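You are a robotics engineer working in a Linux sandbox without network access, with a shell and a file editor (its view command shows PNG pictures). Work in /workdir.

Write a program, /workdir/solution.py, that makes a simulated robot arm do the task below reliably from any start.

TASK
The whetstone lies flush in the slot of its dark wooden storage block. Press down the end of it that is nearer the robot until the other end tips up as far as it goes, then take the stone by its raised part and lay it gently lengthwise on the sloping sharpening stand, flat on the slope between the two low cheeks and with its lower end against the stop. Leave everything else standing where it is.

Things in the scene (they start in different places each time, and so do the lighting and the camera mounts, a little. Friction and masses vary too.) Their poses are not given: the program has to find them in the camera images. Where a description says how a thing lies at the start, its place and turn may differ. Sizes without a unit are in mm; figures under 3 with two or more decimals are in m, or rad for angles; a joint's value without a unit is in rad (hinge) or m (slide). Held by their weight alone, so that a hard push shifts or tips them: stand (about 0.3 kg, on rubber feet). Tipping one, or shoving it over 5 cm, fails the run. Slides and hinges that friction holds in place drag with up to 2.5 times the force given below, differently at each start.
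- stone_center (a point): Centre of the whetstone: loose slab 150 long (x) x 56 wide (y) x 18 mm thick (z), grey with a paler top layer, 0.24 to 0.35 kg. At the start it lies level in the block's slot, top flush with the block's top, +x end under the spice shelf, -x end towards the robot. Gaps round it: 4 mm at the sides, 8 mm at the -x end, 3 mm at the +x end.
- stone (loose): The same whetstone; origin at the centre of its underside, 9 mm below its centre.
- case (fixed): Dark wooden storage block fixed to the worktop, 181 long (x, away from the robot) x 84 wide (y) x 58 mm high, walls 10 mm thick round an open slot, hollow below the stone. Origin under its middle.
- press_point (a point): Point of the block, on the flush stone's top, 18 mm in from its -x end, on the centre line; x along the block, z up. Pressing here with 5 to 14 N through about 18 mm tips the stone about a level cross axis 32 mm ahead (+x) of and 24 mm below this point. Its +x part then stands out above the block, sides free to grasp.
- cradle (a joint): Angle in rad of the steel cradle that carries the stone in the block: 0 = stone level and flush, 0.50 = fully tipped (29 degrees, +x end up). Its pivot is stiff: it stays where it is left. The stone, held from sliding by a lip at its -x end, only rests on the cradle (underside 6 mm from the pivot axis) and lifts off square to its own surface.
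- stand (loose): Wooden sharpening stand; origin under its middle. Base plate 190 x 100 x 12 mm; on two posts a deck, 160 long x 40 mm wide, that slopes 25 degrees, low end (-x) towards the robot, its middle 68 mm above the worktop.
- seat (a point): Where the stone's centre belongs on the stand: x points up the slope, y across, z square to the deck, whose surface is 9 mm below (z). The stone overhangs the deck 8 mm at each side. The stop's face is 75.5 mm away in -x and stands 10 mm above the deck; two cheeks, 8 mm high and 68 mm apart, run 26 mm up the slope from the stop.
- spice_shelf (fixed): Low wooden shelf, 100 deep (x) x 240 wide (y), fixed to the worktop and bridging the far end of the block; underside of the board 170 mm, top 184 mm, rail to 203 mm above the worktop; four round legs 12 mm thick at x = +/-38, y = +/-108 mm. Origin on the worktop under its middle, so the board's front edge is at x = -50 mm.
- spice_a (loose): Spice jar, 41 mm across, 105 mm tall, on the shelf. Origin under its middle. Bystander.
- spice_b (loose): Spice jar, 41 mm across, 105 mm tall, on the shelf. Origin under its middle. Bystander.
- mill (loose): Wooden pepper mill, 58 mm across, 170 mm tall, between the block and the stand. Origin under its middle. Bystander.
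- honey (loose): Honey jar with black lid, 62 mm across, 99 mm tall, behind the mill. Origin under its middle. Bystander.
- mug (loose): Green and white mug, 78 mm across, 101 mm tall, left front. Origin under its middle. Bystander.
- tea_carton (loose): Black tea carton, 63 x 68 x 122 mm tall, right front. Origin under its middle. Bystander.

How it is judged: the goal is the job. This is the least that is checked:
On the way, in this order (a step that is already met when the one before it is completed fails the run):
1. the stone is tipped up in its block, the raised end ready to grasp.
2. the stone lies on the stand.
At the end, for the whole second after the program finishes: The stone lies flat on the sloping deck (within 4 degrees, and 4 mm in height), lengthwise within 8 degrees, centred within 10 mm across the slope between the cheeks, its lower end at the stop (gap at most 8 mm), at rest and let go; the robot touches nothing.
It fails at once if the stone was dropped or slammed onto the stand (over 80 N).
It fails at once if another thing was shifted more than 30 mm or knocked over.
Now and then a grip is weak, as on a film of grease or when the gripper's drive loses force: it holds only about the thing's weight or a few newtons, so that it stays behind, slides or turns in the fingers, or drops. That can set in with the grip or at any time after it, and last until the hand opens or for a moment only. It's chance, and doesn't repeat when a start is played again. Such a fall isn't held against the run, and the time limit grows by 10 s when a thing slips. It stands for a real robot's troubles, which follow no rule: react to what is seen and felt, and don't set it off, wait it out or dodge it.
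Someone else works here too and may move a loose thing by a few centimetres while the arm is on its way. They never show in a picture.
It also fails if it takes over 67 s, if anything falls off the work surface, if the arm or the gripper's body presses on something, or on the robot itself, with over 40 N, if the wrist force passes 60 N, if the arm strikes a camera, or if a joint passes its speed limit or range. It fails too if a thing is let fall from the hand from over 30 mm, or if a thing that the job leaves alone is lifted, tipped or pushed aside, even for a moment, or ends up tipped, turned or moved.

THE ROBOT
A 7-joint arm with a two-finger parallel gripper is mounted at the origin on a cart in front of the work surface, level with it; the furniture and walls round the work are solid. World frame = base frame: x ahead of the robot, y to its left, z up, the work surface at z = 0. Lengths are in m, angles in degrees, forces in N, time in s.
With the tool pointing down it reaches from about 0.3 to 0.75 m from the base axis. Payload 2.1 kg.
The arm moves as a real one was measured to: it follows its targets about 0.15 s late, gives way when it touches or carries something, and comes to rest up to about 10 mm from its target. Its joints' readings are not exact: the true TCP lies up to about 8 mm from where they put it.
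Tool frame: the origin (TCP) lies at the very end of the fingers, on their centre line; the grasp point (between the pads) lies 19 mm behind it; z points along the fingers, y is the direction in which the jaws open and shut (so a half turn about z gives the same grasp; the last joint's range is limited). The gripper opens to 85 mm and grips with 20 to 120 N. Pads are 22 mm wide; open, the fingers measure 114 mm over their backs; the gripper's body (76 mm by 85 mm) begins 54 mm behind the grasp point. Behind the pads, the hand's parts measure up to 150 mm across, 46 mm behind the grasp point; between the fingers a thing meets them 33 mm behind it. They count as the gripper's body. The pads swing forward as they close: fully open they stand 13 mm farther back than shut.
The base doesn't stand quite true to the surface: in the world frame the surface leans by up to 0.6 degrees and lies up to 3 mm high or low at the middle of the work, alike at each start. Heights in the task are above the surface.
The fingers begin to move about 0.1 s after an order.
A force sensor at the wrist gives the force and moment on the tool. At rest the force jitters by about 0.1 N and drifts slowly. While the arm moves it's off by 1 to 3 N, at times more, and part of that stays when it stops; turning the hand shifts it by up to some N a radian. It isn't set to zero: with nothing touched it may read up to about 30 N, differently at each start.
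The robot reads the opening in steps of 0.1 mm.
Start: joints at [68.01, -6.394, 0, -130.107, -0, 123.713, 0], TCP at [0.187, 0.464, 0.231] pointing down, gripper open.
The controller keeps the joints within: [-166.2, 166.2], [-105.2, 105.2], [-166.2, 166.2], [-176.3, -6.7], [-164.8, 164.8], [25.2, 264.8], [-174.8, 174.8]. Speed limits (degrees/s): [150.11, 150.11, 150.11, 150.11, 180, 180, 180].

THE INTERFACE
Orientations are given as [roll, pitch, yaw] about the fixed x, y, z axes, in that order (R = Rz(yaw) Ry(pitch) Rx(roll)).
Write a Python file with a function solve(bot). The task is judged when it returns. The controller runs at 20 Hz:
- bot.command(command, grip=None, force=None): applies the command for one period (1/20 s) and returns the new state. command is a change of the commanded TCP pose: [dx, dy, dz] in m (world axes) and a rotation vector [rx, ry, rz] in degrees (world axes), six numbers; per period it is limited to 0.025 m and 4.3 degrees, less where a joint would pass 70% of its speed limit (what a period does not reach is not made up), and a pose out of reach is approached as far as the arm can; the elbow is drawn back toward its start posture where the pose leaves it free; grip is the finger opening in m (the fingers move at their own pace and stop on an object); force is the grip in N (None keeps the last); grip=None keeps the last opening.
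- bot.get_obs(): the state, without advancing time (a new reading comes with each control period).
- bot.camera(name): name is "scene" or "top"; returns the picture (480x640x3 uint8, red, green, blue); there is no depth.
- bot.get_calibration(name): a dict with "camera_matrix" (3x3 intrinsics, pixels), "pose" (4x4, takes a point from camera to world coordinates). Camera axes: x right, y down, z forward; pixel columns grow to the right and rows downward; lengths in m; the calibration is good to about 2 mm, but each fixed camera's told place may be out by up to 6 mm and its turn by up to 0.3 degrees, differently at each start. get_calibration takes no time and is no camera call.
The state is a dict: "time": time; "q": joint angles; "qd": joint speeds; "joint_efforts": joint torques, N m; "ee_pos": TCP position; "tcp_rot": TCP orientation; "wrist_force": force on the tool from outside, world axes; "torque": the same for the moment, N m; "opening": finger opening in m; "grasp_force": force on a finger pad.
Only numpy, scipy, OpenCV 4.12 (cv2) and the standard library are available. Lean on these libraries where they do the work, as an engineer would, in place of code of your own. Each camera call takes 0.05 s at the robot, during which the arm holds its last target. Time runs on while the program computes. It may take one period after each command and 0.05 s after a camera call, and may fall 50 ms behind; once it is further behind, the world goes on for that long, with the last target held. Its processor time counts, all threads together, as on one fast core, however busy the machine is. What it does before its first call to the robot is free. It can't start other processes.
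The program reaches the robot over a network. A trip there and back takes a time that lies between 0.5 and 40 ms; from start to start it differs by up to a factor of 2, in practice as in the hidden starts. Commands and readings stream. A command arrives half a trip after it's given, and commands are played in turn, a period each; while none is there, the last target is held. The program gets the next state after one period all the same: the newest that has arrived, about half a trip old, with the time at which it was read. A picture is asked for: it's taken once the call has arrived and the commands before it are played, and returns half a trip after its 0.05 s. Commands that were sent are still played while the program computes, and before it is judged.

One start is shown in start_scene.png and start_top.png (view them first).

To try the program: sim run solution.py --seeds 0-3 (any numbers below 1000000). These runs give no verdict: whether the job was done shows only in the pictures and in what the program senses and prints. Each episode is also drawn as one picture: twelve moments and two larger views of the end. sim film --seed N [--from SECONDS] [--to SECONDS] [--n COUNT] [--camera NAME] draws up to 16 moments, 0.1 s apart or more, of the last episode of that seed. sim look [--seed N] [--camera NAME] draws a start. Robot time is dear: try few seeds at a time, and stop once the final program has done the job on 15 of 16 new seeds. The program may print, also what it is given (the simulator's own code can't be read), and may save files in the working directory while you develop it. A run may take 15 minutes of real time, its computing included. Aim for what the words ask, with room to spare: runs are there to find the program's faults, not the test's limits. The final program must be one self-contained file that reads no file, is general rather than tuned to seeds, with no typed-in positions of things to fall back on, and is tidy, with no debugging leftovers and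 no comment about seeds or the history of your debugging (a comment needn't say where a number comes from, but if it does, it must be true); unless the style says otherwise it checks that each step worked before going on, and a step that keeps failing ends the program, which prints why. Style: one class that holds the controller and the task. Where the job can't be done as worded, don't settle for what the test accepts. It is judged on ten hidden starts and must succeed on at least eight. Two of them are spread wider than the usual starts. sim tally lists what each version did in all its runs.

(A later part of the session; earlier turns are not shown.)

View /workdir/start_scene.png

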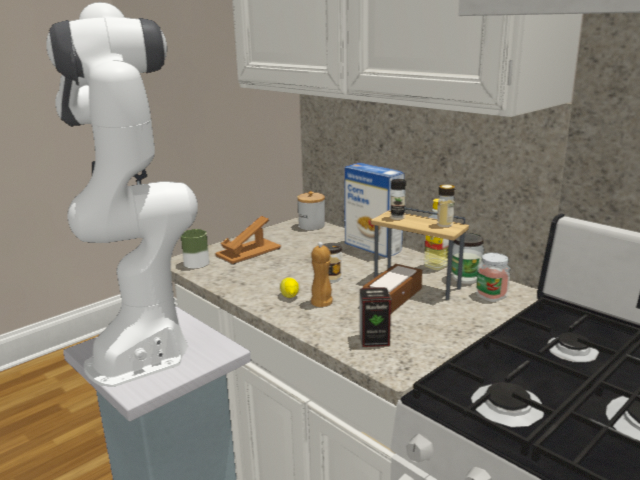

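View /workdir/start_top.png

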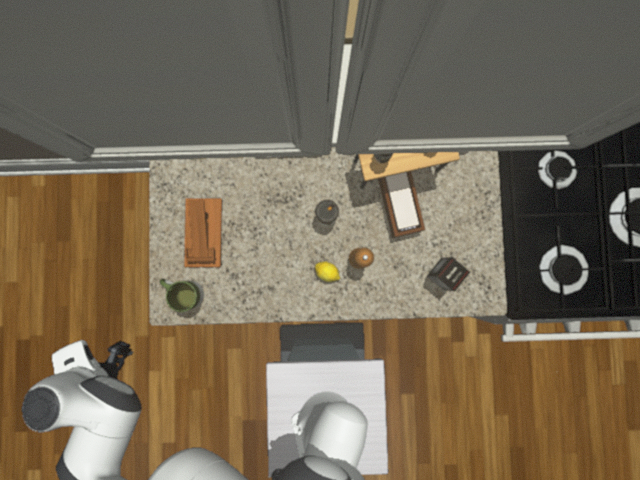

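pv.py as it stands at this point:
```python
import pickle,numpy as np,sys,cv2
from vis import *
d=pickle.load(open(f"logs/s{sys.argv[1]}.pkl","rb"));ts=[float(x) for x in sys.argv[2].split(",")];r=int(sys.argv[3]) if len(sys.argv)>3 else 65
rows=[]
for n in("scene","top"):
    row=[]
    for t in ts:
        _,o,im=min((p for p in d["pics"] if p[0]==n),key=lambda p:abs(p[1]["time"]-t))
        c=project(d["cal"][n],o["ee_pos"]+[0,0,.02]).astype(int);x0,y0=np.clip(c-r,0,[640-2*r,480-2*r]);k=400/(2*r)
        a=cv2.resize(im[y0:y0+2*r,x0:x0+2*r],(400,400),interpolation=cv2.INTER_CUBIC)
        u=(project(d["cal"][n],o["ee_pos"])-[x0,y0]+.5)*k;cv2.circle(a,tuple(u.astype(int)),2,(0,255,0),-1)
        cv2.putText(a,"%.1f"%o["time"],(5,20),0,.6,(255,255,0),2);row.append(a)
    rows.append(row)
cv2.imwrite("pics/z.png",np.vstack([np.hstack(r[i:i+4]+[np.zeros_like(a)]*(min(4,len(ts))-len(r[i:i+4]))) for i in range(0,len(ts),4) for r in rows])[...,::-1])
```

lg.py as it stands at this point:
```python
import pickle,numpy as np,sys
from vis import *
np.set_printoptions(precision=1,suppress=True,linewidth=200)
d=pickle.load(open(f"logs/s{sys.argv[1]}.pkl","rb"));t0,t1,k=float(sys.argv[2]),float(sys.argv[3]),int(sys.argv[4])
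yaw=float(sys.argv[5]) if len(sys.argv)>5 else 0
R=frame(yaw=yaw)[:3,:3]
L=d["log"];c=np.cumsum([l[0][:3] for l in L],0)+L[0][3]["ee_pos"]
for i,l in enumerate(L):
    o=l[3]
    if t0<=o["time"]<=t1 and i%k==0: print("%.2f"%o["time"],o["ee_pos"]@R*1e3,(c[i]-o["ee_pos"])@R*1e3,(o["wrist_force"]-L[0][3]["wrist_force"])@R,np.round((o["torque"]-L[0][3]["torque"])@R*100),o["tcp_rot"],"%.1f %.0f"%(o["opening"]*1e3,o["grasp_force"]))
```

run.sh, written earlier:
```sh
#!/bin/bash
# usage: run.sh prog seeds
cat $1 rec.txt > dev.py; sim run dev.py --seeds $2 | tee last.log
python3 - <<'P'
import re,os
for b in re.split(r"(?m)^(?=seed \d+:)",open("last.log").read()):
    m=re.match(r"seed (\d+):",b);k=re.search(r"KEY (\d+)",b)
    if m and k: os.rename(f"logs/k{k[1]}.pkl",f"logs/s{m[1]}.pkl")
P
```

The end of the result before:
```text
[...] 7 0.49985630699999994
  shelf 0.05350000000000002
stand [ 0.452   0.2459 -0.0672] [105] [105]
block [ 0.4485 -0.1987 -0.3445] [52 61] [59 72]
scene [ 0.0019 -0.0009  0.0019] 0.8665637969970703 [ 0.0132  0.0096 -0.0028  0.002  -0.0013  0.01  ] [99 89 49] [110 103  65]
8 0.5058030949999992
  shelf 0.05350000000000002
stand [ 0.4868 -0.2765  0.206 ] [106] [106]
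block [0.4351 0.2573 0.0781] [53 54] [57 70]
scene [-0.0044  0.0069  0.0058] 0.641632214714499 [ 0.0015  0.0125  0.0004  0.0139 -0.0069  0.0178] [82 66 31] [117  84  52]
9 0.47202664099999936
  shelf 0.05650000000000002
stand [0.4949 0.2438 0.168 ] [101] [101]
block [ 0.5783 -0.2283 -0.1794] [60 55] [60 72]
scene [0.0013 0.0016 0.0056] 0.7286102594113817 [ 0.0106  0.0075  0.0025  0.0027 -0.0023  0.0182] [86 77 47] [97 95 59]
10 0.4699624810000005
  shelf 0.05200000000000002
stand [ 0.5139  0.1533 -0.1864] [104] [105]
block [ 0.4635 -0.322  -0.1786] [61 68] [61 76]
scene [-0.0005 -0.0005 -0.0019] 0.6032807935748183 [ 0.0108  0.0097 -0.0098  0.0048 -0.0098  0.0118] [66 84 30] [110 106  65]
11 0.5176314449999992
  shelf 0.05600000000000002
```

```bash
cd /workdir; ./run.sh e2.py 3-4
```

```text
seed 3: ran (32.19 s, 0.56 s of it while the program computed)
  peaks (forces smoothed over 0.04 s; joint_speed as a share of its limit): {'wrist_N': 40.88, 'joint_speed': 0.71}; upsets: ['stand was moved 25 mm at 19.5 s']
  printed:
    stand [ 0.514 -0.213 -0.168] [103] [103]
    block [0.449 0.188 0.152] [48 67] [56 68]
    scene [-0.006  0.005 -0.   ] 0.8846218756909641 [ 0.006  0.015 -0.007  0.012 -0.01   0.006] [93 79 37] [125  81  50]
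    3.7 tips [ -8. -12.   6.] 0.6556278397055233 [ -8.378 -12.297   6.928] [4 5] [6 6] [ -8.378 -12.297   6.928]
    6.3 hover [-52.899  -0.023  70.338] [1.023 0.302 1.506]
    6.5 tips [ 0.  0. -2.] 0.5564661026000977 [-0.174 -0.337 -0.98 ] [0 7] [ 0 12] [ -8.552 -12.635   5.948]
    True
    6.8 contact [-55.32   -0.651  69.174] [ 0.719 -1.537  5.421]
    8.6 pressed [-65.539   0.092  45.263] [-6.644 -5.592 31.332]
    0.012699768742890978
    13.9 grasp [32.613  2.368 62.328] [ 0.043 -0.802  0.079]
    14.8 closed [31.7    0.609 62.395] [ 0.757 -1.708  0.312]
    16.3 lifted [ 25.238  -0.117 114.114] [ 0.187 -0.592 -2.872]
    False
    False
    KEY 02541
seed 4: ran (32.99 s, 0.19 s of it while the program computed)
  peaks (forces smoothed over 0.04 s; joint_speed as a share of its limit): {'wrist_N': 35.68, 'joint_speed': 0.7}
  printed:
    stand [ 0.576  0.185 -0.172] [105] [105]
    block [ 0.57  -0.202 -0.211] [61 56] [62 74]
    scene [0. 0. 0.] 0.7068104815127244 [ 0.007  0.007 -0.004  0.006 -0.004  0.017] [69 80 60] [104  96  60]
    4.1 tips [-20.  12.  20.] 0.5447355210781097 [-1.431  0.31  -2.297] [0 2] [8 7] [-1.431  0.31  -2.297]
    6.7 hover [-50.514  -0.145  79.711] [0.293 1.311 0.007]
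    6.8 tips [ 4. -2.  2.] 0.5574203729629517 [ 1.71  -0.867  1.496] [0 6] [ 0 11] [ 0.279 -0.556 -0.801]
    True
    8.3 contact [-55.364  -1.233  59.131] [-0.947  1.854  3.209]
    10.3 pressed [-56.184  -3.876  38.382] [-4.934  5.708 30.575]
    0.01955429536487241
    15.8 grasp [33.035  0.307 68.509] [-0.161  1.625 -0.521]
    16.7 closed [33.262 -1.585 69.102] [-1.094  1.263  0.634]
    18.2 lifted [ 27.879   1.877 115.359] [ 0.21   1.391 -3.273]
    True
    False
    KEY 58774
seed 3 drawn, picture: /workdir/pics/film_15_3.png
seed 4 drawn, picture: /workdir/pics/film_15_4.png
2 run
```

```bash
cd /workdir; python3 pv.py 3 3.7,6.4,10.5,13.9,16.3,22,25,33 55; cp pics/z.png pics/z2.png; python3 pv.py 4 4.1,6.7,12,15.8,18.2,24,27,31 55; python3 lg.py 3 3.5 12 2 0.152
```

View /workdir/pics/z2.png

View /workdir/pics/z.png

```text
3.51 [425.  119.6 208.5] [ 11.9 -15.9   0.4] [-0.3 -0.4  0.2] [ 4. 92.  1.] [179.9 -44.8   9.6] 0.0 0
3.79 [425.  119.6 208.4] [ 11.3 -16.3   0.8] [-0.2 -0.5  0.1] [ 3. 94.  2.] [-179.8  -44.8    9.4] 0.0 0
3.89 [424.9 119.6 208.4] [ 10.9 -16.3   1.2] [-0.3 -0.3  0.1] [ 3. 93.  2.] [-179.8  -44.8    9.4] 0.0 0
3.99 [425.  119.6 208.5] [ 10.6 -15.5   1.2] [-0.8 -0.7 -0.5] [ 3. 98.  0.] [-179.8  -44.8    9.3] 0.0 0
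4.09 [426.5 120.6 210.1] [  9.2 -15.   -1.8] [-0.9 -0.5 -0.2] [ 2. 98.  1.] [-179.6  -44.     8.9] 0.0 0
4.19 [429.5 122.  212.7] [  6.  -14.7  -8.2] [ 0.  -0.  -0.6] [ 4. 89.  2.] [-179.4  -42.1    8.5] 0.0 0
4.29 [432.7 123.8 215. ] [  1.7 -15.1 -16.6] [-0.1 -0.1  0.6] [10. 83.  8.] [-178.6  -39.5    8.1] 0.0 0
4.39 [435.1 121.5 213.5] [ -2.6 -11.8 -22.9] [-0.2 -0.6  0.6] [ 1. 70.  2.] [-178.3  -35.8    7.7] 0.0 0
4.49 [433.4 119.4 207.3] [ -3.2  -7.9 -25.4] [ 0.3 -0.2  0.5] [-2. 61. -1.] [-178.3  -30.9    7.6] 0.0 0
4.59 [427.8 120.2 199.8] [  0.9  -6.5 -27.2] [ 0.6 -0.6  0.8] [-2. 53.  1.] [-178.1  -25.4    7.8] 0.0 0
4.69 [420.9 123.2 192.1] [  8.   -7.5 -29.4] [ 0.  -0.5  1. ] [-2. 45.  2.] [-177.6  -19.8    8.2] 0.0 0
4.79 [415.7 126.3 183.2] [ 15.   -9.5 -32.5] [-0.3 -0.7 -0.1] [-3. 34.  2.] [-177.   -14.     8.5] 0.0 0
4.89 [415.1 128.8 173.5] [ 18.7 -11.5 -42.9] [ 1.1 -0.1  0.6] [-7. 18.  1.] [-176.6   -8.9    8.8] 0.0 0
4.99 [417.3 131.2 159. ] [ 19.2 -14.1 -54.8] [ 0.7 -0.7  1.1] [-3. -2.  1.] [-177.3   -6.3    9.2] 0.0 0
5.09 [413.2 132.8 136.4] [ 26.  -16.3 -57.7] [-0.5 -0.9  0.5] [ 3. 10.  2.] [-178.5   -3.6    9.4] 0.0 0
5.19 [412.2 133.5 110.8] [ 30.7 -18.1 -47.7] [-0.6  0.2  0.4] [8. 7. 2.] [-179.1   -1.4    9.3] 0.0 0
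5.29 [416.7 130.8  87. ] [ 28.2 -16.1 -28.9] [ 0.3 -1.2 -2. ] [0. 0. 3.] [-179.9   -0.     9.2] 0.0 0
5.39 [423.6 129.   70.2] [ 21.2 -14.3 -13.4] [ 0.7 -0.6 -0.9] [ 3. -8.  3.] [179.    0.6   9.3] 0.0 0
5.49 [428.6 130.3  63.1] [ 16.2 -15.5  -6.8] [-4.6 -2.8 13.7] [-76. 143.  -2.] [178.3   0.9   9.5] 0.0 8
5.59 [431.  132.1  64. ] [ 13.1 -17.9  -7.3] [ 0.4  0.1 -0.1] [12. -8.  3.] [178.5   0.7   9.6] 0.0 0
5.69 [431.3 130.5  63.6] [ 11.7 -17.   -6.5] [-1.3  0.5  2.6] [31. 31.  2.] [178.6   0.8   9.6] 0.0 1
5.79 [431.4 130.3  63.5] [ 10.5 -17.2  -6. ] [-2.   0.4  4.5] [29. 55.  2.] [178.9   0.9   9.6] 0.0 2
5.89 [431.4 130.2  63.5] [  9.3 -17.4  -5.6] [-1.7  1.   4.5] [39. 44.  2.] [179.2   0.8   9.6] 0.0 2
5.99 [431.3 130.2  63.5] [  8.2 -17.7  -5.2] [-0.7  1.2  3.3] [48. 13.  3.] [179.4   0.5   9.6] 0.0 2
6.09 [431.2 130.2  63.5] [  7.1 -18.   -4.8] [0.2 0.9 2.7] [ 41. -10.   3.] [179.7   0.2   9.6] 0.0 1
6.19 [431.  129.8  63.5] [  6.2 -17.9  -4.3] [0.8 0.5 2.3] [ 32. -24.   4.] [180.   -0.1   9.5] 0.0 1
6.29 [430.3 129.2  63.4] [  5.8 -17.5  -3.9] [1.  0.3 1.6] [ 19. -30.   3.] [-179.8   -0.3    9.5] 0.0 1
6.52 [428.2 128.6  63.4] [  7.2 -16.9  -4.7] [ 0.8 -0.4  0.8] [  4. -29.   2.] [-179.6   -0.2    9.3] 0.0 0
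6.62 [427.7 128.6  63.4] [  7.4 -16.8  -6.6] [ 1.3 -0.7  1.8] [ -6. -38.   2.] [-179.5   -0.2    9.3] 0.0 1
6.72 [427.7 128.7  63.3] [  7.1 -16.7  -8.5] [ 0.5 -1.4  4.8] [-28. -17.   2.] [-179.5   -0.2    9.3] 0.0 2
6.82 [427.7 128.7  63.2] [  6.6 -16.7  -9.5] [ 0.1 -2.3  7.2] [-48.  -5.   1.] [-179.4   -0.2    9.2] 0.0 4
6.92 [427.7 128.8  63.2] [  6.4 -16.7 -11.5] [ 0.3 -2.7  8. ] [-59.  -7.   2.] [-179.4   -0.2    9.2] 0.0 4
7.02 [427.7 128.7  63.1] [  6.3 -16.7 -13.4] [-0.4 -3.1 10.7] [-69.   7.   2.] [-179.3   -0.2    9.2] 0.0 5
7.12 [427.7 128.7  63. ] [  6.  -16.7 -15.3] [-0.8 -3.4 12.8] [-79.  19.   3.] [-179.2   -0.3    9.1] 0.0 6
7.22 [427.7 128.8  63. ] [  5.8 -16.8 -17.3] [-1.2 -3.9 14.8] [-88.  29.   3.] [-179.2   -0.3    9.1] 0.0 8
7.32 [427.6 128.7  62.9] [  5.6 -16.7 -19.2] [-1.7 -4.1 17.1] [-98.  40.   2.] [-179.1   -0.4    9.1] 0.0 9
7.42 [427.6 128.7  62.9] [  5.3 -16.7 -21.2] [-2.2 -4.4 19.1] [-105.   52.    3.] [-179.    -0.5    9.1] 0.0 10
7.52 [427.6 128.7  62.8] [  5.1 -16.7 -23.1] [-2.5 -4.8 21.2] [-114.   63.    3.] [-178.9   -0.6    9.1] 0.0 11
7.62 [427.6 128.7  62.8] [  4.9 -16.7 -25.1] [-3.  -5.2 23.4] [-121.   75.    3.] [-178.9   -0.7    9.1] 0.0 12
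7.72 [427.3 128.7  62.5] [  4.9 -16.7 -26.8] [-3.7 -5.4 24.9] [-120.   88.    3.] [-178.8   -0.7    9.1] 0.0 13
7.82 [426.6 128.8  61.8] [  5.2 -16.7 -28.1] [-4.  -5.4 25.7] [-119.   95.    2.] [-178.8   -0.7    9.2] 0.0 13
7.92 [425.8 128.8  61. ] [  5.5 -16.8 -29.3] [-3.9 -5.1 25.1] [-115.   88.    1.] [-178.7   -0.8    9.2] 0.0 13
8.02 [424.7 128.8  59.9] [  6.1 -16.8 -30.2] [-3.3 -4.8 23.6] [-106.   72.    2.] [-178.7   -0.8    9.2] 0.0 12
8.12 [423.5 128.9  58.7] [  6.7 -16.8 -31. ] [-2.4 -4.7 21.6] [-98.  50.  -0.] [-178.7   -0.9    9.2] 0.0 11
8.22 [422.3 128.8  57.2] [  7.3 -16.8 -31.5] [-3.  -4.1 20.7] [-88.  57.   1.] [-178.7   -1.     9.3] 0.0 10
8.32 [420.7 128.9  54.9] [  7.8 -16.9 -31.2] [-2.9 -3.8 19.7] [-75.  65.   1.] [-178.7   -1.     9.4] -0.0 10
8.42 [418.6 128.9  51.6] [  8.2 -16.9 -29.9] [-3.8 -2.4 17.7] [-29.  92.   3.] [-178.8   -0.8    9.5] -0.0 9
8.52 [417.6 129.2  50.5] [  7.1 -17.2 -30.8] [-7.9 -3.3 31. ] [-44. 205.   4.] [-178.8   -0.7    9.6] -0.0 16
8.62 [417.5 129.4  50.4] [  7.1 -17.4 -34.3] [-7.3 -4.8 33.2] [-103.  176.    2.] [-178.8   -0.8    9.6] -0.0 16
8.72 [417.4 129.4  50.3] [  7.9 -17.5 -38.3] [-8.2 -5.7 36.8] [-123.  190.    2.] [-178.7   -0.9    9.5] 0.0 18
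8.82 [417.4 129.4  50.2] [  8.8 -17.5 -38.5] [-8.6 -6.2 38.8] [-137.  204.    2.] [-178.7   -0.9    9.5] 0.0 19
8.92 [417.4 129.4  50.2] [ 10.8 -17.4 -28.7] [-8.6 -6.4 39.5] [-141.  202.    1.] [-178.7   -0.9    9.5] 0.0 19
9.02 [417.7 129.5  50.5] [ 12.8 -17.5 -17.7] [-9.6 -6.2 31.5] [-137.  242.    2.] [-178.7   -0.9    9.6] 0.0 16
9.12 [417.9 129.4  51. ] [ 14.6 -17.4  -6.6] [-6.3 -4.4 17.4] [-95. 167.   1.] [-179.    -0.9    9.9] 0.0 9
9.22 [418.  129.4  52.1] [ 16.4 -17.4   4. ] [-1.2 -1.  -0.5] [-10.  24.   2.] [-179.5   -0.5   10.1] 0.0 0
9.32 [421.5 131.4  55.5] [ 14.3 -19.5  12.5] [-0.8 -1.1 -0.5] [3. 2. 3.] [-179.8   -0.5   10.3] 0.0 0
9.42 [427.1 133.5  61.7] [  9.1 -22.3  16.8] [-0.6  0.3 -0.6] [ 6. -3.  2.] [179.8  -0.3  10.4] 0.0 0
9.52 [431.2 134.1  70.7] [  3.7 -24.1  14.6] [ 0.5 -0.5 -0.2] [ 7. -6.  4.] [179.7  -0.   10.4] 0.0 0
9.62 [432.2 133.   80.6] [  0.8 -24.1   8.3] [ 0.3 -0.3  0.2] [ 6. -7.  2.] [179.7   0.2  10.3] 0.0 0
9.85 [428.5 129.9  94. ] [  3.1 -21.7  -2.1] [ 0.1 -0.8  0.3] [ 2. -2.  2.] [179.8   0.5  10.2] 0.0 0
9.95 [426.8 129.6  94.3] [  6.  -21.4   0.7] [ 0.  -0.6 -0.1] [ 2. -2.  2.] [179.8   0.6  10.3] 3.6 0
10.05 [426.  129.5  94.4] [ 12.9 -21.2   4.3] [ 0.2 -0.3 -0.7] [ 5. -2.  3.] [179.7   0.6  10.3] 18.4 0
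10.15 [427.2 128.7  96.7] [ 22.7 -20.5   6.1] [-0.1 -0.4 -0.9] [5. 4. 3.] [179.3  -0.   10.4] 33.2 0
10.25 [435.1 127.9 101.3] [ 27.6 -19.4   5.1] [ 0.6 -0.9  0.1] [6. 4. 2.] [178.8  -2.8  10.6] 48.1 0
10.35 [447.  126.2 105.8] [ 28.6 -17.3   3.4] [-0.1 -0.2  0.1] [ 7. 14.  3.] [178.   -7.6  10.8] 62.9 0
10.45 [459.1 124.1 109.2] [ 27.7 -14.2   1.7] [-0.8 -0.5 -0.1] [ 8. 24.  2.] [177.2 -13.1  11.2] 76.7 0
10.55 [468.  122.9 112. ] [ 25.5 -11.5  -0.2] [-0.3 -0.1 -0. ] [ 8. 38.  1.] [176.6 -18.   11.6] 79.9 0
10.65 [473.7 123.  115.7] [ 22.6 -10.   -4.2] [-1.2 -0.2 -1. ] [10. 47.  2.] [176.5 -21.9  11.8] 79.9 0
10.75 [476.3 123.5 118.3] [22.4 -8.8 -7.8] [-0.4 -0.  -0.4] [ 9. 53.  2.] [176.9 -24.5  11.5] 79.9 0
10.85 [477.1 123.8 118.3] [25.  -7.6 -9.2] [-0.2 -0.5 -0.4] [ 6. 59.  2.] [177.8 -25.6  11. ] 79.9 0
10.95 [479.6 125.2 118.2] [ 25.7  -7.6 -10.4] [-0.  -0.5 -0. ] [ 6. 57.  2.] [178.6 -26.4  10.6] 79.9 0
11.05 [482.8 127.1 117.4] [ 24.8  -8.6 -10.9] [-0.3 -0.5  0.2] [ 4. 60.  1.] [179.1 -27.3  10.4] 79.9 0
11.15 [485.8 128.8 115.8] [ 22.4  -9.7 -10.2] [-0.1 -0.7 -0.2] [ 4. 61.  1.] [179.5 -28.1  10.1] 79.9 0
11.25 [488.4 130.1 113.7] [ 19.9 -10.8  -8.6] [-0.3 -0.1 -0. ] [ 3. 61.  2.] [179.7 -28.6   9.9] 79.9 0
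11.35 [490.  131.1 111.9] [ 18.2 -12.   -6.9] [-0.1 -0.3 -0. ] [ 5. 63.  2.] [180.  -28.9   9.7] 79.9 0
11.45 [491.  131.5 111.1] [ 17.1 -12.9  -5.6] [-0.4 -0.3 -0.2] [ 4. 64.  3.] [-179.9  -29.     9.6] 79.9 0
11.55 [491.5 131.3 111.1] [ 16.1 -13.3  -5. ] [-0.2 -0.5  0.1] [ 3. 63.  2.] [-179.8  -29.     9.5] 79.9 0
11.65 [491.8 130.8 111.2] [ 15.4 -13.3  -4.6] [-0.  -0.6 -0. ] [ 3. 63.  3.] [-179.7  -29.1    9.4] 79.9 0
11.88 [492.4 130.3 111.5] [ 14.2 -13.1  -4.5] [-0.  -0.4 -0. ] [ 3. 63.  2.] [-179.5  -29.     9.1] 79.9 0
11.97 [492.7 130.3 111.7] [ 13.7 -13.3  -5.3] [-0.2 -0.3 -0.3] [ 3. 65.  3.] [-179.5  -29.     9. ] 79.9 0
```

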